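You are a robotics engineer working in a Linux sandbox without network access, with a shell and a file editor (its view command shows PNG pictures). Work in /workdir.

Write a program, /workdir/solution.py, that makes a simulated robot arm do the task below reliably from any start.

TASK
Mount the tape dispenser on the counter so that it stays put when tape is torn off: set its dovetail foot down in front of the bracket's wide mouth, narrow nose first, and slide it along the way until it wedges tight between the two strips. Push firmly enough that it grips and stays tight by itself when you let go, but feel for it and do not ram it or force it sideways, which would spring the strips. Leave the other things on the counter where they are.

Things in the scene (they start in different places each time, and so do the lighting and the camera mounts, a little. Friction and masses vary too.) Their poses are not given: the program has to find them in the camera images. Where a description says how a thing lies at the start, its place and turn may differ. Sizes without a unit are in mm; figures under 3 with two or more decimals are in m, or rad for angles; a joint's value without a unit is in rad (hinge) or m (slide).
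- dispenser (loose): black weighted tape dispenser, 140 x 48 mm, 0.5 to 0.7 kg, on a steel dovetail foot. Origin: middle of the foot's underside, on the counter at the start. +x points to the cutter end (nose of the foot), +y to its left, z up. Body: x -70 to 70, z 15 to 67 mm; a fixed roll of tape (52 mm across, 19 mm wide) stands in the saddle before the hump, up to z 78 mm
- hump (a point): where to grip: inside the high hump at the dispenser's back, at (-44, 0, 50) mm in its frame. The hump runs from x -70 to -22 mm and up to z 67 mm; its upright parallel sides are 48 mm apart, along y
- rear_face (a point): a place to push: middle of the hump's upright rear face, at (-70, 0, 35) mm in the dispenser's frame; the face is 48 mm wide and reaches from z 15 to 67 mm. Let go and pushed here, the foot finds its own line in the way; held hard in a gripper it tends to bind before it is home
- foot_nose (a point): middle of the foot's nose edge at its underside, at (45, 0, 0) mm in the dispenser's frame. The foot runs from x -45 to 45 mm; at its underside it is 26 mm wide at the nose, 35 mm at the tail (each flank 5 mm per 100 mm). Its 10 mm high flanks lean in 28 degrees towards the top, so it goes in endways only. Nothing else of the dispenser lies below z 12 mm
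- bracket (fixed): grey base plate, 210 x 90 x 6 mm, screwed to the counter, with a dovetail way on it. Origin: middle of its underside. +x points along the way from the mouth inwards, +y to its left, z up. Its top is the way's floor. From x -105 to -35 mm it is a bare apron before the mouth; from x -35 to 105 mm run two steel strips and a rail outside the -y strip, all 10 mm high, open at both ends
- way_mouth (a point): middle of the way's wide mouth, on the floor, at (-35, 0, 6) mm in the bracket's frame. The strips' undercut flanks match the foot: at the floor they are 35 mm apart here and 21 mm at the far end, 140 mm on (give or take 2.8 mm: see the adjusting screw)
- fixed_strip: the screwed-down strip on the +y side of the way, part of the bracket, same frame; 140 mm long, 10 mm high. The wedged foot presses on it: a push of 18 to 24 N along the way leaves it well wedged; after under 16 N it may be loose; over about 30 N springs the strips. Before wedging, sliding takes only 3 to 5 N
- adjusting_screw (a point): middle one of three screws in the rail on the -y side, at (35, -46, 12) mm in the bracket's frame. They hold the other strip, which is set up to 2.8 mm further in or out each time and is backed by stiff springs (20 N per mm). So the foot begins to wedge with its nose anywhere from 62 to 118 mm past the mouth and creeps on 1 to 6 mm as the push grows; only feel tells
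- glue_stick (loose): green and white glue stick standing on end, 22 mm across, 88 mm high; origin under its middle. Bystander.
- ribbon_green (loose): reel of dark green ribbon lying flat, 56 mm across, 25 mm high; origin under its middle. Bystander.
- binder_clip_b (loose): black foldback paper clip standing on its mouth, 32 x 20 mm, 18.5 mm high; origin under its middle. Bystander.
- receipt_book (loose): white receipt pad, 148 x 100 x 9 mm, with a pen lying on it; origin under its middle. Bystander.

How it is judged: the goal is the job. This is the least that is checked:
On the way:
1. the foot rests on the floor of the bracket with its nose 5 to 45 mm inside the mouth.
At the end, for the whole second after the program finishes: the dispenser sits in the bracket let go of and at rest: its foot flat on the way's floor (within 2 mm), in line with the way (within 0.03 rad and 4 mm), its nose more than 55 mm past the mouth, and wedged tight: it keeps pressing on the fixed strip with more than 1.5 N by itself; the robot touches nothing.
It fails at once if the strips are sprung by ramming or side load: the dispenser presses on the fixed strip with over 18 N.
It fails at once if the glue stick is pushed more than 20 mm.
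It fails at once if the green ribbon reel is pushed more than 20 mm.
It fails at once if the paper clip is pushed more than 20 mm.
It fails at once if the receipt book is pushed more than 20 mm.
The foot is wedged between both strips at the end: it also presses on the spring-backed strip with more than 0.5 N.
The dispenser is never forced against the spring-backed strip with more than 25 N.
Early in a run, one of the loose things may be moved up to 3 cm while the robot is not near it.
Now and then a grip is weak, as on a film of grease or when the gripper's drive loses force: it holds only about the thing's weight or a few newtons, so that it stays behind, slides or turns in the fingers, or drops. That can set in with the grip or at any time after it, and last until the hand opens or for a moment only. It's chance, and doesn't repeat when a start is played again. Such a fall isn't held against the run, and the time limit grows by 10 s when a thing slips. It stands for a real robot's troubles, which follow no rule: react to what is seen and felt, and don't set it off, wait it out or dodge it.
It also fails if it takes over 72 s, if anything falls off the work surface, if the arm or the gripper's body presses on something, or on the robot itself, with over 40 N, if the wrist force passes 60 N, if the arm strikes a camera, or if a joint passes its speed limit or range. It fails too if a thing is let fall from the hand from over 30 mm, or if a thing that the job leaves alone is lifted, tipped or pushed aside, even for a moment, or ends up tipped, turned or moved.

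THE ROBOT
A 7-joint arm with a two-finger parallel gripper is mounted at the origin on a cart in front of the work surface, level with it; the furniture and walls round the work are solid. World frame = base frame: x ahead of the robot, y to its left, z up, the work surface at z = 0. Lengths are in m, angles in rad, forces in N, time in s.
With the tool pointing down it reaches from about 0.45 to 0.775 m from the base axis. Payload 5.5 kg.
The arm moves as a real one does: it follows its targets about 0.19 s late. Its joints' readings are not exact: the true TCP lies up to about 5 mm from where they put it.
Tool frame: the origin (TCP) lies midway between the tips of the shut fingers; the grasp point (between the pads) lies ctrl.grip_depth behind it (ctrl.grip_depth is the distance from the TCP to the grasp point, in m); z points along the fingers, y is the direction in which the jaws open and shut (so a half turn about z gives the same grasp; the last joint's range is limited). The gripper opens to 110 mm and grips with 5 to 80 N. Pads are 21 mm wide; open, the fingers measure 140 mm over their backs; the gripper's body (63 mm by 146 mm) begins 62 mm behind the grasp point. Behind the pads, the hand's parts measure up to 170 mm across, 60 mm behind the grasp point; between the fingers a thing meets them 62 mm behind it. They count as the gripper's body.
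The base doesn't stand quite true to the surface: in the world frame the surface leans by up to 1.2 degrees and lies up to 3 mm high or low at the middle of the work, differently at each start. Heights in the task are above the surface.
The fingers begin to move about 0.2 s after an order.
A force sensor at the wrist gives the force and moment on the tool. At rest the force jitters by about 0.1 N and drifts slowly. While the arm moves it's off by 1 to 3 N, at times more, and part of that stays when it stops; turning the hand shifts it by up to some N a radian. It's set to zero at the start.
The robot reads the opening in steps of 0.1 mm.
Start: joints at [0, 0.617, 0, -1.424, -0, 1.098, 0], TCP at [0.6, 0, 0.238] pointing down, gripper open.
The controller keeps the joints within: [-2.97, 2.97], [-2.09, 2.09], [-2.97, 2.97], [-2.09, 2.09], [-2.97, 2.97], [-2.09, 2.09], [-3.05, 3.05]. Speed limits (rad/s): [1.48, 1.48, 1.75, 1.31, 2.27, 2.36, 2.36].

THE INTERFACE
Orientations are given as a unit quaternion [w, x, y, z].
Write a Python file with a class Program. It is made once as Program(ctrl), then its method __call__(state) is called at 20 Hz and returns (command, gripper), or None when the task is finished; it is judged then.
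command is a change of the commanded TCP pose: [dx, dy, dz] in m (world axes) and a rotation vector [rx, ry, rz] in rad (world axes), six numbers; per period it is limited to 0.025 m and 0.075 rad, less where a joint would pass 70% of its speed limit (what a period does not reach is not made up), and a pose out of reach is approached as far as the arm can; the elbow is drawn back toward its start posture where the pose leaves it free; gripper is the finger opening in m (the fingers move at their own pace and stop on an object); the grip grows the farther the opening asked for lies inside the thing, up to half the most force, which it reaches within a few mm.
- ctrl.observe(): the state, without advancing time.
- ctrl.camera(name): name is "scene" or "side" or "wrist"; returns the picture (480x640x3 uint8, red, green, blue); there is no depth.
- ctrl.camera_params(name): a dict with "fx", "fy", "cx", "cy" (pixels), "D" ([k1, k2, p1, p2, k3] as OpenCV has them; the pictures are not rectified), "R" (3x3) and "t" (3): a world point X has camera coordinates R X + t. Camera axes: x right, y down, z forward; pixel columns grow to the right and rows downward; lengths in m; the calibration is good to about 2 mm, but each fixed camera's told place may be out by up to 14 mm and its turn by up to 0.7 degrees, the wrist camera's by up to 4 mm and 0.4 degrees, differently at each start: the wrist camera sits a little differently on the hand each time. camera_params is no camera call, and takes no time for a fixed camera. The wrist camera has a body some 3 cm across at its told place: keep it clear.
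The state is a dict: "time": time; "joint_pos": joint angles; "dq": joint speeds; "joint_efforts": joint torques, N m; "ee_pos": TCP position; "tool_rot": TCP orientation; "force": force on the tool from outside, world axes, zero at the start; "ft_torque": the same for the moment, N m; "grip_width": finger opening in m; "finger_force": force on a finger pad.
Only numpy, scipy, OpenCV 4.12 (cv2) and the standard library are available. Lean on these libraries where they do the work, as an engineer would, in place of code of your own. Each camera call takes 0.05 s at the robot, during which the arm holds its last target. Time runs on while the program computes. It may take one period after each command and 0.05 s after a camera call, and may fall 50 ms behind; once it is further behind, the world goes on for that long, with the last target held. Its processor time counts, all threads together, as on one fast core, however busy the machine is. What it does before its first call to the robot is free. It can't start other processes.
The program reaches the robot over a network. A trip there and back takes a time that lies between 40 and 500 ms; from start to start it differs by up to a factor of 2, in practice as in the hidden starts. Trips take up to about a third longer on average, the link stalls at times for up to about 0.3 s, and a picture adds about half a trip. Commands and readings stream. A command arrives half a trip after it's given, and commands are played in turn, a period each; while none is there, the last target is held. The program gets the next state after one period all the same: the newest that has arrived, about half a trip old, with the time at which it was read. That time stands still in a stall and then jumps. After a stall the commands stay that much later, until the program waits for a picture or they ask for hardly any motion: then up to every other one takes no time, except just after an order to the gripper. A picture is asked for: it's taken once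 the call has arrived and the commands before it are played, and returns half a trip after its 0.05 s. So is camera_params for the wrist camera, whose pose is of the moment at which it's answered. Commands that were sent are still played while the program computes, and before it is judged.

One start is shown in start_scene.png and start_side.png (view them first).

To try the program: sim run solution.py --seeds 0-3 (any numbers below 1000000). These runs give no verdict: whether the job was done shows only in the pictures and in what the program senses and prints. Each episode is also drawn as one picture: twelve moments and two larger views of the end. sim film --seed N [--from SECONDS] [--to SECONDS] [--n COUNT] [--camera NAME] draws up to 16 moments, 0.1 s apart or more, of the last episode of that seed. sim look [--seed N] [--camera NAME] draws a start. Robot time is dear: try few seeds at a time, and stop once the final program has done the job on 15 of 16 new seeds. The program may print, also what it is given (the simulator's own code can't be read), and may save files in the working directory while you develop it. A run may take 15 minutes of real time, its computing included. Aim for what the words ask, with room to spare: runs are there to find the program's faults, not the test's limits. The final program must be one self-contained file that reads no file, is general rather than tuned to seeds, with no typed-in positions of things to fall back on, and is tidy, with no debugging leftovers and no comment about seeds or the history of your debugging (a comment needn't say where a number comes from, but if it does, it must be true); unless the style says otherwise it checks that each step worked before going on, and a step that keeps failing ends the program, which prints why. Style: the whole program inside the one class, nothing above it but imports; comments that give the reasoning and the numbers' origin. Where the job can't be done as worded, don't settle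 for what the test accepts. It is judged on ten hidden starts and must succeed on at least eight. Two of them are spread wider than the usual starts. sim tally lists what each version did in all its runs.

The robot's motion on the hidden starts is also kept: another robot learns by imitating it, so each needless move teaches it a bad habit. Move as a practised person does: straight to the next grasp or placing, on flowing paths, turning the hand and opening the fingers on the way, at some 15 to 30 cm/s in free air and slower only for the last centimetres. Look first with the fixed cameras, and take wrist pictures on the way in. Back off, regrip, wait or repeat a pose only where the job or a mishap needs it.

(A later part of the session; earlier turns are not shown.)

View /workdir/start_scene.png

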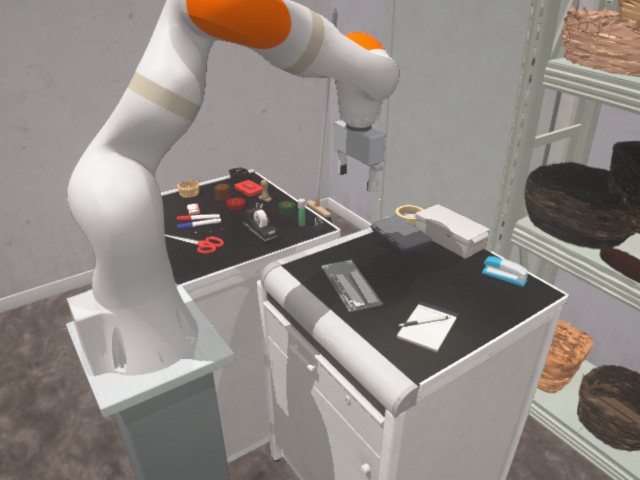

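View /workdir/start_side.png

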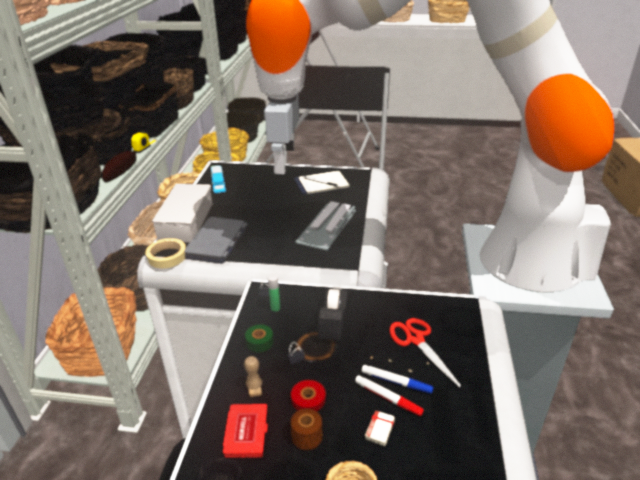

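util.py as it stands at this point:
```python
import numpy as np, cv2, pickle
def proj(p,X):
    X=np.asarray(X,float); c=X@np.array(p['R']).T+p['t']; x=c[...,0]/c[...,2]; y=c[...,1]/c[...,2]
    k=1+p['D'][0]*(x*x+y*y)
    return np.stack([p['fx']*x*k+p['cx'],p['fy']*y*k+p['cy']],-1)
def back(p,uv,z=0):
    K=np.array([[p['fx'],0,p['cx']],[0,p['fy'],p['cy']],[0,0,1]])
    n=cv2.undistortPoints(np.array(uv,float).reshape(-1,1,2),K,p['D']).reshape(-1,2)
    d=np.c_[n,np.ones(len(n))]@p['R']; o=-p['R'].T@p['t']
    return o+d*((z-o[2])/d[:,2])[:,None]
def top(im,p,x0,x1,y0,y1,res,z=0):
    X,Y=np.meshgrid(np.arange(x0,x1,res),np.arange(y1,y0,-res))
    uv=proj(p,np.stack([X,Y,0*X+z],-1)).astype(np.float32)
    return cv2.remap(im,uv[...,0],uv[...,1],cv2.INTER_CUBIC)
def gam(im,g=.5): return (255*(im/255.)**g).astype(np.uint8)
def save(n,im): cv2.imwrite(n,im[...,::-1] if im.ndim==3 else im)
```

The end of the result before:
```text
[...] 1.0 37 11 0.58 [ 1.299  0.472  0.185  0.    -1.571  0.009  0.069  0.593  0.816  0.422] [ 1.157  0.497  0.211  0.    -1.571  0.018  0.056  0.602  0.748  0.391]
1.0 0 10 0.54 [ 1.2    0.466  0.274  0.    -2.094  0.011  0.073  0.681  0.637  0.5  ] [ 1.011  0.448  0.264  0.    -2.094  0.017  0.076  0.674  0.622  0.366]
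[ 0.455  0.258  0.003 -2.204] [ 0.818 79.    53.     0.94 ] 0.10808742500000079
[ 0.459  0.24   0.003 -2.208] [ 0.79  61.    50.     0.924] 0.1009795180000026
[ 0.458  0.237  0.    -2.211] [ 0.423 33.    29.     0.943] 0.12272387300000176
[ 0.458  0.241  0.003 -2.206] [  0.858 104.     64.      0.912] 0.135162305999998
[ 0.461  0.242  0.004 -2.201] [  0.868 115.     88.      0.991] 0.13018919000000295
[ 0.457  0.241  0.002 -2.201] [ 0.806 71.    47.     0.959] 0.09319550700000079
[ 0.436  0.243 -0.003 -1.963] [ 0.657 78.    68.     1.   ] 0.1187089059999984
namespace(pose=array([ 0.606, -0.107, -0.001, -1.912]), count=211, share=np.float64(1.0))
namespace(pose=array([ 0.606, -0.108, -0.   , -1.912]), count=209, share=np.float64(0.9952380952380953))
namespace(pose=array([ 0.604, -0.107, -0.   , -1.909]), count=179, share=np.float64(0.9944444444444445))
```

```bash
cd /workdir; cat vis.py mot0.py > probe4.py; sim run probe4.py --seeds 0; cat > lg.py <<'E'
from util import *; import sys
from scipy.spatial.transform import Rotation as Ro
np.set_printoptions(precision=2,suppress=True,linewidth=200,floatmode='fixed')
d,l=pickle.load(open(sys.argv[1],'rb')); last=None
ev=dict(a.split(':') for a in sys.argv[2:])
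for i,(tag,t,st) in enumerate(l):
    R=Ro.from_euler('z',t[3]).as_matrix()
    if tag!=last: o=t[:3].copy(); last=tag
    if tag in ev and i%int(ev[tag])==0: print(tag,'%.2f'%st['time'],(t[:3]-o)@R*1e3,(t[:3]-st['ee_pos'])@R*1e3,st['force']@R,st['ft_torque']@R,'%.1f %.1f'%(st['grip_width']*1e3,st['finger_force']))
I=[gam(x[0],.7) for x in d[3:]][:9]; I+=[0*I[0]]*(-len(I)%3)
save('m.png',np.vstack([np.hstack(I[i:i+3]) for i in range(0,len(I),3)]))
E
python3 lg.py data/m0.pkl down:8 grip:2 lift:2 carry:4 lower:4 touch:2 slide:4 open:2 back:6 push:5 off:3
```

View /workdir/m.png

```text
seed 0: ran (39.57 s, 0.82 s of it while the program computed)
  peaks (forces smoothed over 0.04 s; joint_speed as a share of its limit): {'wrist_N': 20.24, 'joint_speed': 0.62}
  printed:
    [ 6.04546027e-01 -1.06437964e-01  6.58251456e-05 -1.91087870e+00] [ 0.46613395  0.2743107   0.         -2.0943951 ]
    [ 0.45740136  0.25998506  0.00325832 -2.20481705] (np.float64(0.880382239818573), 96, 66, np.float64(1.0))
    [ 6.05008753e-01 -1.05495917e-01 -9.14552930e-04 -1.91283985e+00] namespace(pose=array([ 6.05008753e-01, -1.05495917e-01, -9.14552930e-04, -1.91283985e+00]), count=133, share=np.float64(0.7228260869565217))
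    [-0.00143702 -0.00046652  0.00072406  0.0060673 ] namespace(pose=array([ 0.63290056, -0.02206778,  0.02656082, -1.9048114 ]), count=111, share=np.float64(0.9910714285714286)) [-0.08795052 -0.00170681  0.02747537]
seed 0 drawn, picture: /workdir/pics/film_19_0.png
1 run
down 5.42 [ -2.80   1.27 -33.52] [ -2.73   1.23 -33.17] [7.54 9.17 0.66] [ 0.32 -0.26  0.05] 69.9 0.0
down 5.87 [ -7.41   2.84 -86.42] [ -3.76   1.44 -45.67] [ 7.58 10.32  0.35] [ 0.34 -0.24  0.04] 69.9 0.0
down 6.24 [ -8.32   3.08 -96.54] [-0.83  0.26 -9.97] [ 7.67  9.33 -0.79] [ 0.34 -0.24  0.04] 69.9 0.0
grip 6.45 [0.00 0.00 0.00] [-0.20  0.08 -1.26] [ 7.29  9.54 -0.28] [ 0.33 -0.25  0.05] 69.9 0.0
grip 6.56 [0.00 0.00 0.00] [-0.12  0.05 -0.35] [ 7.75  9.60 -0.04] [ 0.34 -0.25  0.04] 69.9 0.0
grip 6.64 [0.00 0.00 0.00] [-0.05 -0.02 -0.15] [7.42 9.67 0.22] [ 0.33 -0.25  0.04] 69.9 0.0
grip 6.77 [0.00 0.00 0.00] [-0.04  0.04 -0.03] [7.40 9.59 0.11] [ 0.33 -0.25  0.04] 67.0 0.0
grip 6.86 [0.00 0.00 0.00] [-0.06 -0.04  0.02] [ 5.74  9.34 -2.50] [0.29 0.05 0.00] 47.3 39.8
grip 6.96 [0.00 0.00 0.00] [-0.04 -0.00  0.04] [ 6.82  9.39 -1.16] [ 0.28 -0.12 -0.00] 47.3 39.8
grip 7.06 [0.00 0.00 0.00] [0.01 0.05 0.03] [ 6.76  9.33 -1.24] [ 0.26 -0.11 -0.00] 47.3 39.8
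grip 7.17 [0.00 0.00 0.00] [-0.02  0.07  0.06] [ 6.79  9.20 -1.21] [ 0.23 -0.11 -0.00] 47.3 39.8
lift 7.25 [0.00 0.00 2.72] [-0.04  0.03  3.75] [ 6.82  9.07 -1.40] [ 0.21 -0.10 -0.00] 47.3 39.8
lift 7.36 [ 0.00  0.00 11.98] [-0.04  0.06 13.02] [ 6.77  9.08 -1.50] [ 0.18 -0.10 -0.01] 47.3 39.8
lift 7.45 [ 0.00  0.00 24.02] [-0.06  0.10 24.91] [ 7.04  9.20 -4.70] [ 0.25 -0.14  0.02] 47.3 39.8
lift 7.56 [ 0.00  0.00 36.05] [-0.22  0.15 34.62] [ 6.98  9.60 -7.53] [ 0.32 -0.02  0.03] 47.3 39.8
lift 7.66 [ 0.00  0.00 45.31] [-0.23  0.17 37.48] [ 7.63  9.49 -7.32] [ 0.33 -0.02  0.04] 47.3 39.8
lift 7.76 [ 0.00  0.00 49.02] [-0.17  0.09 31.44] [ 7.19  9.24 -6.16] [ 0.33 -0.03  0.04] 47.3 39.8
lift 7.86 [ 0.00  0.00 49.02] [-0.04  0.07 20.35] [ 6.93 10.00 -5.11] [ 0.33 -0.03  0.04] 47.3 39.8
lift 7.94 [ 0.00  0.00 49.02] [ 0.00  0.03 11.89] [ 7.34  9.22 -4.71] [ 0.33 -0.05  0.04] 47.3 39.8
lift 8.05 [ 0.00  0.00 49.02] [0.04 0.05 4.58] [ 7.00  9.39 -5.29] [ 0.33 -0.03  0.04] 47.3 39.8
carry 8.72 [ 3.30  7.77 -0.21] [ 3.37  8.37 -0.03] [ 7.53  9.56 -6.04] [ 0.32 -0.04  0.04] 47.3 39.8
carry 8.93 [13.55 30.04 -0.84] [12.77 28.69 -0.60] [ 7.47  8.21 -5.71] [ 0.23 -0.00  0.03] 47.3 39.8
carry 9.13 [30.47 62.00 -1.75] [23.47 48.00 -1.16] [ 7.39  8.35 -5.60] [ 0.21 -0.00  0.03] 47.3 39.8
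carry 9.32 [53.83 99.30 -2.87] [34.50 63.53 -1.64] [ 7.22  8.35 -6.00] [ 0.24 -0.02  0.03] 47.3 39.8
carry 9.53 [ 82.65 137.81  -4.08] [42.80 70.91 -1.91] [ 7.62  7.79 -6.27] [ 0.25 -0.03  0.04] 47.3 39.8
carry 9.73 [114.88 173.92  -5.29] [46.76 70.14 -1.93] [ 8.19  8.11 -6.15] [ 0.27 -0.05  0.04] 47.3 39.8
carry 9.91 [147.36 204.80  -6.41] [50.90 70.04 -1.97] [ 7.72  7.31 -6.83] [ 0.28 -0.06  0.05] 47.3 39.8
carry 10.12 [176.08 228.45  -7.33] [45.43 58.25 -1.67] [ 8.20  8.92 -7.14] [ 0.31 -0.08  0.04] 47.3 39.8
carry 10.33 [196.53 243.54  -7.95] [33.32 40.77 -1.13] [ 8.69  8.70 -6.58] [ 0.31 -0.10  0.05] 47.3 39.8
carry 10.53 [204.26 248.89  -8.18] [18.78 22.74 -0.50] [ 8.93  8.47 -5.54] [ 0.33 -0.12  0.06] 47.3 39.8
carry 10.72 [204.26 248.89 -17.68] [ 5.08  6.38 -9.40] [ 8.87  8.98 -5.74] [ 0.34 -0.12  0.06] 47.3 39.8
carry 10.92 [204.26 248.89 -27.18] [  0.61   0.98 -17.00] [ 8.21  8.34 -5.19] [ 0.28 -0.08  0.05] 47.3 39.8
carry 11.12 [204.26 248.89 -27.18] [ 0.08  0.30 -6.59] [ 8.32  7.51 -6.37] [ 0.26 -0.05  0.05] 47.3 39.8
lower 11.81 [-0.16  0.13 -1.25] [-0.27  0.41 -1.45] [ 7.87  7.62 -5.98] [ 0.26 -0.05  0.05] 47.3 39.8
lower 11.99 [ -1.27   1.06 -10.21] [ -1.41   1.27 -10.22] [ 7.90  7.66 -5.56] [ 0.25 -0.05  0.06] 47.3 39.8
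lower 12.20 [ -1.99   1.66 -16.01] [ -1.46   1.39 -11.25] [ 8.17  7.86 -5.23] [ 0.25 -0.05  0.05] 47.3 39.8
lower 12.39 [ -1.99   1.66 -16.01] [-0.58  0.64 -3.58] [ 7.78  7.35 -6.57] [ 0.26 -0.04  0.06] 47.3 39.8
touch 12.60 [ 0.00  0.00 -0.15] [-0.20  0.28 -0.48] [ 7.60  7.97 -5.93] [ 0.26 -0.04  0.05] 47.3 39.8
touch 12.68 [ 0.00  0.00 -0.45] [-0.12  0.23 -0.53] [ 7.85  7.83 -6.09] [ 0.26 -0.04  0.05] 47.3 39.8
touch 12.78 [ 0.00  0.00 -0.75] [-0.08  0.24 -0.67] [ 7.77  7.75 -5.80] [ 0.26 -0.04  0.05] 47.3 39.8
touch 12.90 [ 0.00  0.00 -1.05] [-0.08  0.21 -0.75] [ 7.74  7.81 -5.82] [ 0.26 -0.04  0.05] 47.3 39.8
touch 13.00 [ 0.00  0.00 -1.35] [-0.07  0.22 -0.80] [ 7.94  7.95 -5.80] [ 0.27 -0.05  0.06] 47.3 39.8
touch 13.07 [ 0.00  0.00 -1.65] [-0.06  0.24 -0.89] [ 7.71  8.01 -5.81] [ 0.26 -0.05  0.04] 47.3 39.8
touch 13.20 [ 0.00  0.00 -1.95] [-0.06  0.24 -0.81] [ 7.82  7.86 -5.70] [ 0.27 -0.05  0.05] 47.3 39.8
touch 13.29 [ 0.00  0.00 -2.25] [-0.04  0.25 -0.84] [ 7.95  7.79 -5.91] [ 0.26 -0.05  0.05] 47.3 39.8
touch 13.39 [ 0.00  0.00 -2.55] [-0.07  0.22 -0.81] [ 7.96  7.88 -5.78] [ 0.25 -0.05  0.05] 47.3 39.8
touch 13.51 [ 0.00  0.00 -2.85] [-0.09  0.18 -0.81] [ 7.86  7.55 -5.84] [ 0.26 -0.05  0.05] 47.3 39.8
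touch 13.61 [ 0.00  0.00 -3.15] [-0.06  0.24 -0.76] [ 7.88  7.63 -5.79] [ 0.25 -0.05  0.05] 47.3 39.8
touch 13.70 [ 0.00  0.00 -3.45] [-0.06  0.24 -0.77] [ 7.98  7.75 -5.97] [ 0.26 -0.05  0.06] 47.3 39.8
touch 13.81 [ 0.00  0.00 -3.75] [-0.07  0.21 -0.78] [ 8.05  7.58 -5.81] [ 0.26 -0.04  0.05] 47.3 39.8
touch 13.90 [ 0.00  0.00 -4.05] [-0.05  0.24 -0.81] [ 7.98  7.59 -5.69] [ 0.26 -0.05  0.05] 47.3 39.8
touch 13.99 [ 0.00  0.00 -4.35] [-0.10  0.21 -0.80] [ 7.94  7.52 -5.55] [ 0.24 -0.05  0.05] 47.3 39.8
touch 14.10 [ 0.00  0.00 -4.65] [-0.00  0.22 -0.84] [ 7.03  7.18 -3.87] [0.18 0.01 0.03] 47.3 39.8
touch 14.21 [ 0.00  0.00 -4.95] [ 0.09  0.15 -0.97] [6.28 6.23 0.69] [-0.11  0.10 -0.02] 47.3 39.8
touch 14.28 [ 0.00  0.00 -5.10] [ 0.17  0.14 -0.98] [5.69 5.30 3.59] [-0.31  0.15 -0.04] 47.3 39.7
touch 14.40 [ 0.00  0.00 -5.10] [ 0.33  0.14 -0.78] [4.91 4.48 8.04] [-0.53  0.24 -0.06] 47.3 39.7
touch 14.50 [ 0.00  0.00 -5.10] [ 0.37  0.05 -0.63] [ 3.85  3.58 11.73] [-0.72  0.32 -0.09] 47.3 39.7
touch 14.60 [ 0.00  0.00 -5.10] [ 0.49  0.05 -0.51] [ 3.71  3.67 12.99] [-0.71  0.33 -0.08] 47.3 39.8
touch 14.68 [ 0.00  0.00 -5.10] [ 0.50  0.02 -0.47] [ 3.75  3.28 13.59] [-0.78  0.31 -0.09] 47.3 39.8
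touch 14.79 [ 0.00  0.00 -5.10] [ 0.54  0.00 -0.47] [ 3.78  3.65 13.40] [-0.69  0.33 -0.08] 47.3 39.8
touch 14.90 [ 0.00  0.00 -5.10] [ 0.51 -0.03 -0.46] [ 3.81  3.57 13.52] [-0.70  0.33 -0.08] 47.3 39.8
touch 14.98 [ 0.00  0.00 -5.10] [ 0.50 -0.03 -0.46] [ 3.73  3.57 13.57] [-0.71  0.34 -0.08] 47.3 39.8
slide 15.63 [ 1.60 -0.00  0.28] [ 2.90 -0.02 -0.03] [ 3.72  3.67 13.53] [-0.71  0.34 -0.08] 47.3 39.8
slide 15.85 [ 4.80 -0.01  0.86] [ 5.65 -0.03  0.36] [-1.47  3.04 14.24] [-0.84  1.50 -0.10] 47.3 39.8
slide 16.06 [ 8.00 -0.02  1.29] [ 6.15 -0.18  0.52] [2.78 8.33 4.20] [0.30 0.82 0.05] 47.3 39.8
slide 16.24 [11.20 -0.02  1.36] [6.16 0.06 0.46] [ 6.36  8.05 -2.79] [0.28 0.22 0.05] 47.3 39.8
slide 16.40 [14.40 -0.03  1.20] [6.50 0.18 0.19] [ 8.22  7.36 -5.86] [ 0.25 -0.05  0.04] 47.3 39.8
slide 16.66 [17.60 -0.03  0.98] [ 5.70  0.24 -0.06] [ 7.70  7.60 -5.94] [ 0.26 -0.04  0.05] 47.3 39.8
slide 16.86 [20.80 -0.04  0.77] [ 5.96  0.18 -0.17] [ 7.74  7.94 -5.66] [ 0.26 -0.02  0.05] 47.3 39.8
slide 17.04 [24.00 -0.05  0.61] [ 6.41  0.16 -0.20] [ 6.46  7.71 -2.27] [0.23 0.26 0.04] 47.3 39.8
slide 17.25 [27.20 -0.05  0.59] [ 6.42 -0.00 -0.21] [4.64 7.43 0.62] [0.20 0.55 0.04] 47.3 39.8
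slide 17.45 [30.40 -0.06  0.66] [ 6.64 -0.03 -0.05] [4.02 7.61 1.82] [0.22 0.70 0.03] 47.3 39.8
slide 17.65 [33.60 -0.07  0.74] [ 6.58 -0.05  0.05] [3.90 7.69 1.07] [0.24 0.65 0.04] 47.3 39.8
slide 17.84 [36.80 -0.07  0.80] [ 6.60 -0.02  0.08] [ 4.52  7.72 -0.05] [0.24 0.50 0.04] 47.3 39.8
slide 18.04 [40.00 -0.08  0.79] [6.53 0.03 0.07] [ 5.67  7.88 -1.75] [0.26 0.34 0.04] 47.3 39.8
slide 18.23 [43.20 -0.08  0.72] [6.72 0.13 0.05] [ 6.78  7.70 -3.10] [0.25 0.23 0.04] 47.3 39.8
slide 18.38 [46.40 -0.09  0.62] [ 7.48  0.14 -0.03] [ 6.33  7.84 -2.90] [0.25 0.21 0.04] 47.3 39.8
slide 18.65 [47.20 -0.09  0.59] [3.93 0.11 0.00] [ 5.69  7.50 -2.48] [0.23 0.32 0.04] 47.3 39.8
slide 18.83 [47.20 -0.09  0.59] [1.20 0.06 0.03] [ 5.32  7.44 -1.24] [0.23 0.38 0.04] 47.3 39.8
open 19.02 [0.00 0.00 0.00] [0.36 0.06 0.04] [ 5.57  7.93 -1.12] [0.24 0.40 0.04] 47.3 39.8
open 19.15 [0.00 0.00 0.00] [0.27 0.05 0.02] [ 5.35  8.03 -1.06] [0.24 0.41 0.04] 47.3 39.8
open 19.24 [0.00 0.00 0.00] [0.23 0.03 0.01] [ 5.28  7.80 -1.03] [0.24 0.41 0.04] 47.3 39.8
open 19.34 [0.00 0.00 0.00] [0.24 0.07 0.02] [ 5.27  7.84 -1.13] [0.23 0.42 0.04] 47.3 39.8
open 19.45 [0.00 0.00 0.00] [0.01 0.02 0.01] [7.88 7.81 0.08] [ 0.27 -0.27  0.05] 60.4 0.0
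open 19.54 [0.00 0.00 0.00] [-0.04  0.01  0.02] [7.88 7.96 0.09] [ 0.27 -0.26  0.05] 64.4 0.0
back 20.28 [-12.14   0.02  -1.77] [-12.77   0.04  -1.85] [8.14 7.87 0.22] [ 0.27 -0.28  0.05] 65.0 0.0
back 20.58 [-41.63   0.08  -6.05] [-33.20   0.00  -4.75] [8.84 8.17 0.35] [ 0.27 -0.27  0.06] 65.0 0.0
back 20.89 [-54.38   0.11  -7.91] [-18.16   0.00  -2.48] [ 7.95  8.26 -0.19] [ 0.27 -0.10  0.08] 65.0 0.0
back 21.19 [-54.38   0.11  -7.91] [-1.51  0.04 -0.19] [7.51 7.91 0.45] [ 0.26 -0.02  0.09] 65.0 0.0
back 21.49 [-54.38   0.11  -7.91] [-0.06  0.04  0.01] [7.94 7.55 0.35] [ 0.26 -0.04  0.09] 1.6 0.0
push 22.44 [ 1.00 -0.00  0.00] [ 1.97 -0.00  0.01] [7.90 7.73 0.22] [ 0.26 -0.05  0.09] 0.4 0.0
push 22.69 [ 6.00 -0.01  0.00] [6.21 0.01 0.03] [7.97 7.68 0.33] [ 0.27 -0.04  0.09] 0.4 0.0
push 22.96 [11.00 -0.02  0.00] [6.81 0.01 0.01] [7.83 7.34 0.10] [ 0.26 -0.05  0.09] 0.4 0.0
push 23.21 [16.00 -0.03  0.00] [6.89 0.04 0.05] [7.67 7.38 0.34] [ 0.27 -0.05  0.09] 0.4 0.0
push 23.45 [21.00 -0.04  0.00] [7.07 0.02 0.02] [7.88 7.50 0.36] [ 0.27 -0.04  0.09] 0.4 0.0
push 23.70 [26.00 -0.05  0.00] [ 7.27 -0.02  0.00] [ 5.27  7.32 -0.06] [0.26 0.53 0.10] 0.4 1.3
push 23.93 [27.80 -0.05  0.00] [4.46 0.02 0.02] [ 5.14  8.04 -0.77] [0.27 0.52 0.09] 0.4 1.2
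push 24.06 [28.80 -0.06  0.00] [3.20 0.02 0.01] [ 5.49  7.71 -1.17] [0.27 0.48 0.09] 0.4 1.2
push 24.43 [29.80 -0.06  0.00] [2.04 0.03 0.03] [ 5.43  8.06 -0.75] [0.27 0.50 0.09] 0.4 1.2
push 24.70 [30.80 -0.06  0.00] [2.39 0.03 0.04] [ 5.32  7.59 -0.83] [0.26 0.50 0.09] 0.4 1.2
push 24.94 [31.80 -0.06  0.00] [2.45 0.06 0.04] [ 5.24  7.65 -0.97] [0.26 0.50 0.10] 0.4 1.1
push 25.20 [32.80 -0.06  0.00] [2.47 0.05 0.04] [ 5.31  7.80 -0.96] [0.28 0.51 0.09] 0.4 1.2
push 25.44 [33.80 -0.07  0.00] [2.47 0.04 0.03] [ 5.02  7.82 -0.90] [0.28 0.55 0.10] 0.4 1.2
push 25.70 [34.80 -0.07  0.00] [2.47 0.04 0.04] [ 5.16  7.79 -0.44] [0.29 0.56 0.11] 0.4 1.2
push 25.78 [35.80 -0.07  0.00] [3.13 0.03 0.05] [ 4.80  7.86 -0.43] [0.29 0.56 0.10] 0.4 1.2
push 26.20 [36.80 -0.07  0.00] [2.48 0.04 0.06] [ 5.15  7.88 -0.68] [0.30 0.58 0.11] 0.4 1.3
push 26.44 [37.80 -0.07  0.00] [2.53 0.02 0.02] [ 5.09  8.05 -0.68] [0.31 0.58 0.11] 0.4 1.3
push 26.68 [38.80 -0.08  0.00] [ 2.58 -0.03  0.02] [ 4.88  7.85 -0.75] [0.33 0.59 0.11] 0.4 1.3
push 26.92 [39.80 -0.08  0.00] [ 2.63 -0.02  0.01] [ 4.87  8.08 -0.80] [0.34 0.60 0.12] 0.4 1.3
push 27.20 [40.80 -0.08  0.00] [ 2.48 -0.00  0.01] [ 4.86  8.08 -0.66] [0.35 0.62 0.12] 0.4 1.4
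push 27.42 [41.80 -0.08  0.00] [ 2.61 -0.01  0.02] [ 4.57  8.33 -0.68] [0.37 0.63 0.12] 0.4 1.4
push 27.70 [42.80 -0.08  0.00] [ 2.55 -0.07 -0.03] [ 4.57  8.31 -0.76] [0.38 0.65 0.13] 0.4 1.4
push 27.93 [43.80 -0.09  0.00] [ 2.20 -0.07 -0.01] [ 4.16  8.50 -0.66] [0.42 0.76 0.14] 0.4 1.7
push 28.19 [44.80 -0.09  0.00] [ 1.87 -0.08 -0.00] [ 3.30  8.71 -0.55] [0.49 0.91 0.15] 0.4 2.1
push 28.42 [45.80 -0.09  0.00] [ 2.04 -0.12 -0.02] [ 2.57  8.90 -0.43] [0.54 1.03 0.16] 0.4 2.4
push 28.69 [46.80 -0.09  0.00] [ 2.11 -0.12 -0.03] [ 1.79  9.48 -0.56] [0.60 1.18 0.17] 0.4 2.7
push 28.95 [47.80 -0.09  0.00] [ 2.53 -0.16 -0.06] [ 0.97  9.68 -0.48] [0.64 1.30 0.17] 0.4 3.0
push 29.20 [48.35 -0.09  0.00] [ 1.85 -0.18 -0.08] [-0.08 10.05 -0.47] [0.71 1.60 0.19] 0.4 3.8
push 29.46 [48.60 -0.10  0.00] [ 1.29 -0.24 -0.11] [-1.82  9.94 -0.62] [0.73 1.89 0.19] 0.4 4.5
push 29.68 [48.85 -0.10  0.00] [ 1.32 -0.21 -0.10] [-2.28 10.10 -0.79] [0.74 2.00 0.19] 0.4 4.7
push 29.94 [49.10 -0.10  0.00] [ 1.34 -0.25 -0.10] [-2.90 10.10 -0.71] [0.74 2.10 0.19] 0.4 4.9
push 30.15 [49.35 -0.10  0.00] [ 1.46 -0.22 -0.08] [-3.08 10.07 -0.56] [0.74 2.18 0.19] 0.4 5.1
push 30.45 [49.60 -0.10  0.00] [ 1.51 -0.21 -0.09] [-3.70 10.18 -0.69] [0.74 2.27 0.19] 0.4 5.4
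push 30.70 [49.85 -0.10  0.00] [ 1.52 -0.24 -0.12] [-4.29 10.14 -0.65] [0.75 2.37 0.20] 0.4 5.6
push 30.94 [50.10 -0.10  0.00] [ 1.52 -0.27 -0.13] [-4.65 10.11 -0.41] [0.74 2.48 0.19] 0.4 5.8
push 31.20 [50.35 -0.10  0.00] [ 1.59 -0.26 -0.13] [-5.33 10.26 -0.57] [0.74 2.58 0.18] 0.4 6.1
push 31.45 [50.60 -0.10  0.00] [ 1.62 -0.25 -0.10] [-5.78 10.30 -0.49] [0.75 2.69 0.19] 0.4 6.3
push 31.68 [50.85 -0.10  0.00] [ 1.69 -0.26 -0.12] [-6.29 10.20 -0.60] [0.74 2.78 0.19] 0.4 6.5
push 31.82 [51.10 -0.10  0.00] [ 1.84 -0.23 -0.11] [-6.65 10.31 -0.52] [0.74 2.84 0.19] 0.4 6.7
push 32.20 [51.35 -0.10  0.00] [ 1.84 -0.25 -0.11] [-7.85 10.22 -0.61] [0.72 3.08 0.19] 0.4 7.3
push 32.45 [51.60 -0.10  0.00] [ 1.84 -0.27 -0.15] [-8.00 10.19 -0.80] [0.73 3.12 0.19] 0.4 7.3
push 32.68 [51.85 -0.10  0.00] [ 1.87 -0.28 -0.13] [-8.40 10.14 -0.64] [0.73 3.22 0.19] 0.4 7.6
push 32.95 [52.10 -0.10  0.00] [ 1.90 -0.26 -0.15] [-9.07 10.09 -0.67] [0.72 3.34 0.19] 0.4 7.8
push 33.19 [52.35 -0.10  0.00] [ 1.97 -0.29 -0.15] [-9.65 10.15 -0.53] [0.71 3.43 0.19] 0.4 8.1
push 33.42 [52.60 -0.10  0.00] [ 2.03 -0.28 -0.15] [-10.15  10.04  -0.59] [0.70 3.54 0.18] 0.4 8.3
push 33.68 [52.85 -0.10  0.00] [ 2.13 -0.25 -0.14] [-10.73  10.01  -0.77] [0.69 3.67 0.18] 0.4 8.6
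push 33.95 [53.10 -0.10  0.00] [ 2.13 -0.25 -0.13] [-11.25   9.91  -0.67] [0.69 3.77 0.18] 0.4 8.9
push 34.21 [53.10 -0.10  0.00] [ 1.92 -0.25 -0.13] [-11.90   9.86  -0.77] [0.68 3.91 0.19] 0.4 9.2
push 34.39 [53.10 -0.10  0.00] [ 1.90 -0.24 -0.13] [-12.25   9.79  -0.75] [0.67 3.97 0.18] 0.4 9.3
push 34.68 [53.10 -0.10  0.00] [ 1.89 -0.24 -0.17] [-12.13   9.67  -0.62] [0.61 3.96 0.17] 0.4 9.4
off 35.01 [-1.88  0.00  0.00] [-0.25 -0.25 -0.15] [-12.21   9.64  -0.63] [0.61 3.97 0.18] 0.4 9.4
off 35.13 [-6.20  0.01  0.00] [-4.56 -0.21 -0.16] [-11.86   9.67  -0.68] [0.61 3.89 0.17] 0.4 9.2
off 35.30 [-9.44  0.02  0.00] [-7.26 -0.16 -0.07] [ 2.69  9.47 -0.41] [0.65 1.07 0.17] 0.4 2.4
off 35.42 [-9.72  0.02  0.00] [-5.73 -0.00 -0.02] [8.58 7.92 0.17] [ 0.27 -0.06  0.09] 0.4 0.0
off 35.60 [-9.72  0.02  0.00] [-1.75  0.03 -0.00] [7.95 7.69 0.29] [ 0.26 -0.04  0.10] 0.4 0.0
off 35.75 [-9.72  0.02  0.00] [-0.39  0.00 -0.01] [8.02 7.72 0.14] [ 0.26 -0.05  0.09] 0.4 0.0
off 35.89 [-9.72  0.02  0.00] [-0.11  0.02  0.01] [8.17 7.66 0.36] [ 0.25 -0.06  0.10] 0.4 0.0
off 36.54 [-9.72  0.02  2.80] [-0.04  0.03  2.82] [8.20 7.51 0.29] [ 0.26 -0.06  0.10] 0.4 0.0
off 36.70 [-9.72  0.02 15.62] [-0.03  0.05 15.57] [8.22 7.67 0.25] [ 0.26 -0.06  0.09] 0.4 0.0
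off 36.84 [-9.72  0.02 35.20] [-0.03  0.12 32.26] [ 8.37  7.82 -0.42] [ 0.27 -0.04  0.09] 0.4 0.0
off 36.97 [-9.72  0.02 57.48] [-0.06  0.07 46.26] [ 7.76  7.86 -0.35] [ 0.27 -0.05  0.09] 0.4 0.0
off 37.13 [-9.72  0.02 78.40] [-0.01  0.01 49.28] [ 8.62  7.73 -0.60] [ 0.26 -0.05  0.10] 0.4 0.0
off 37.29 [-9.72  0.02 93.93] [ 0.01 -0.13 42.89] [ 8.09  8.09 -0.30] [ 0.27 -0.04  0.09] 0.4 0.0
off 37.44 [ -9.72   0.02 100.00] [ 0.04 -0.16 28.20] [8.37 7.90 0.03] [ 0.27 -0.06  0.09] 0.4 0.0
off 37.58 [ -9.72   0.02 100.00] [ 0.04 -0.15 12.33] [8.20 7.92 0.20] [ 0.27 -0.06  0.10] 0.4 0.0
off 37.74 [ -9.72   0.02 100.00] [ 0.04 -0.11  2.90] [8.08 7.74 1.15] [ 0.27 -0.06  0.09] 0.4 0.0
```

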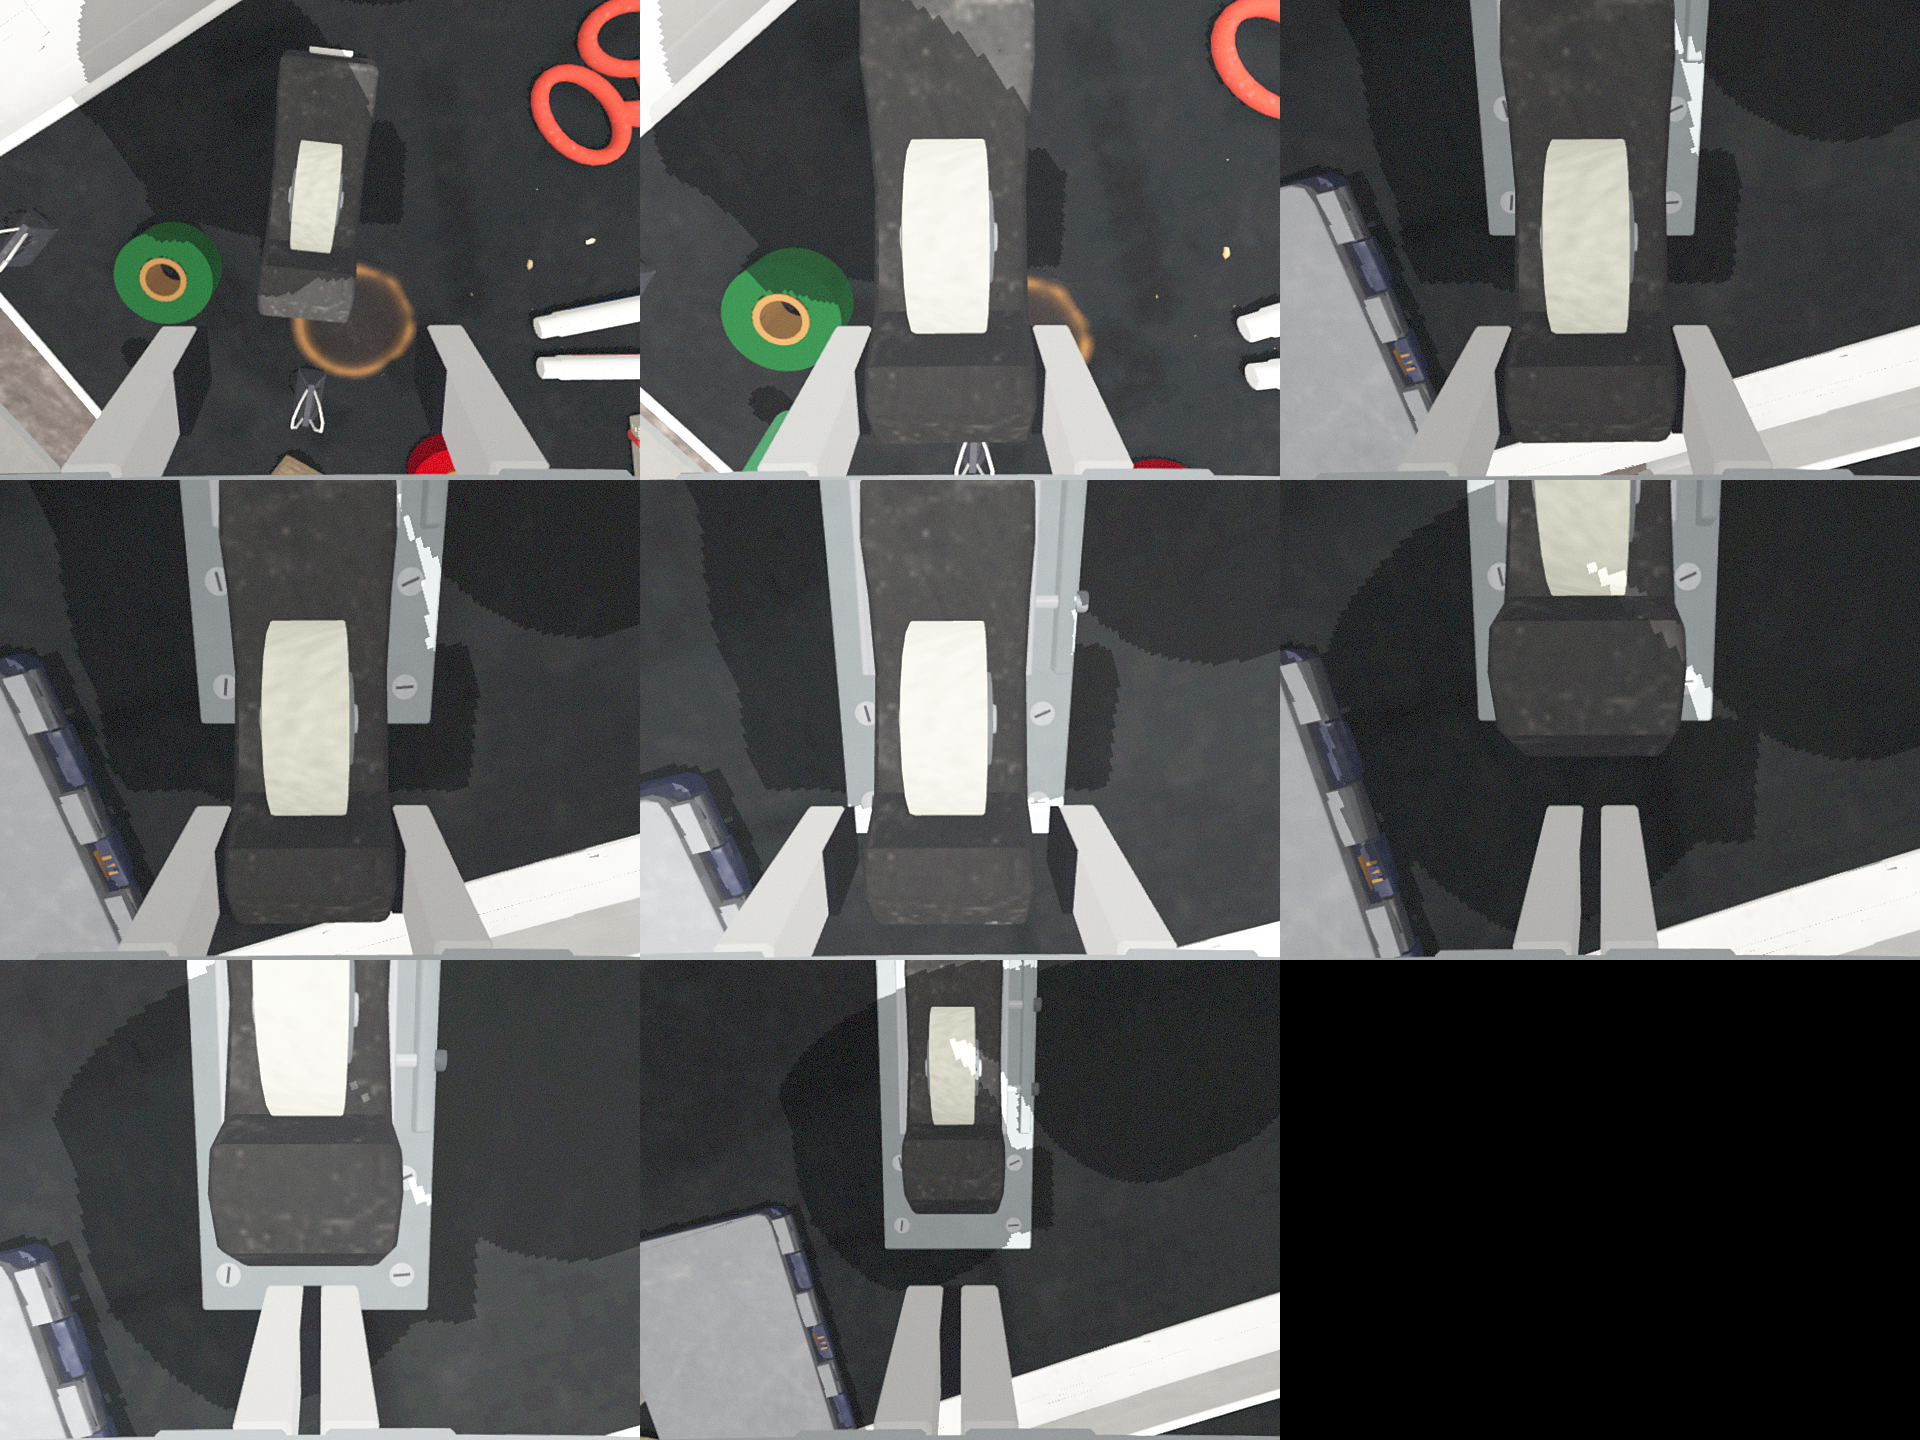

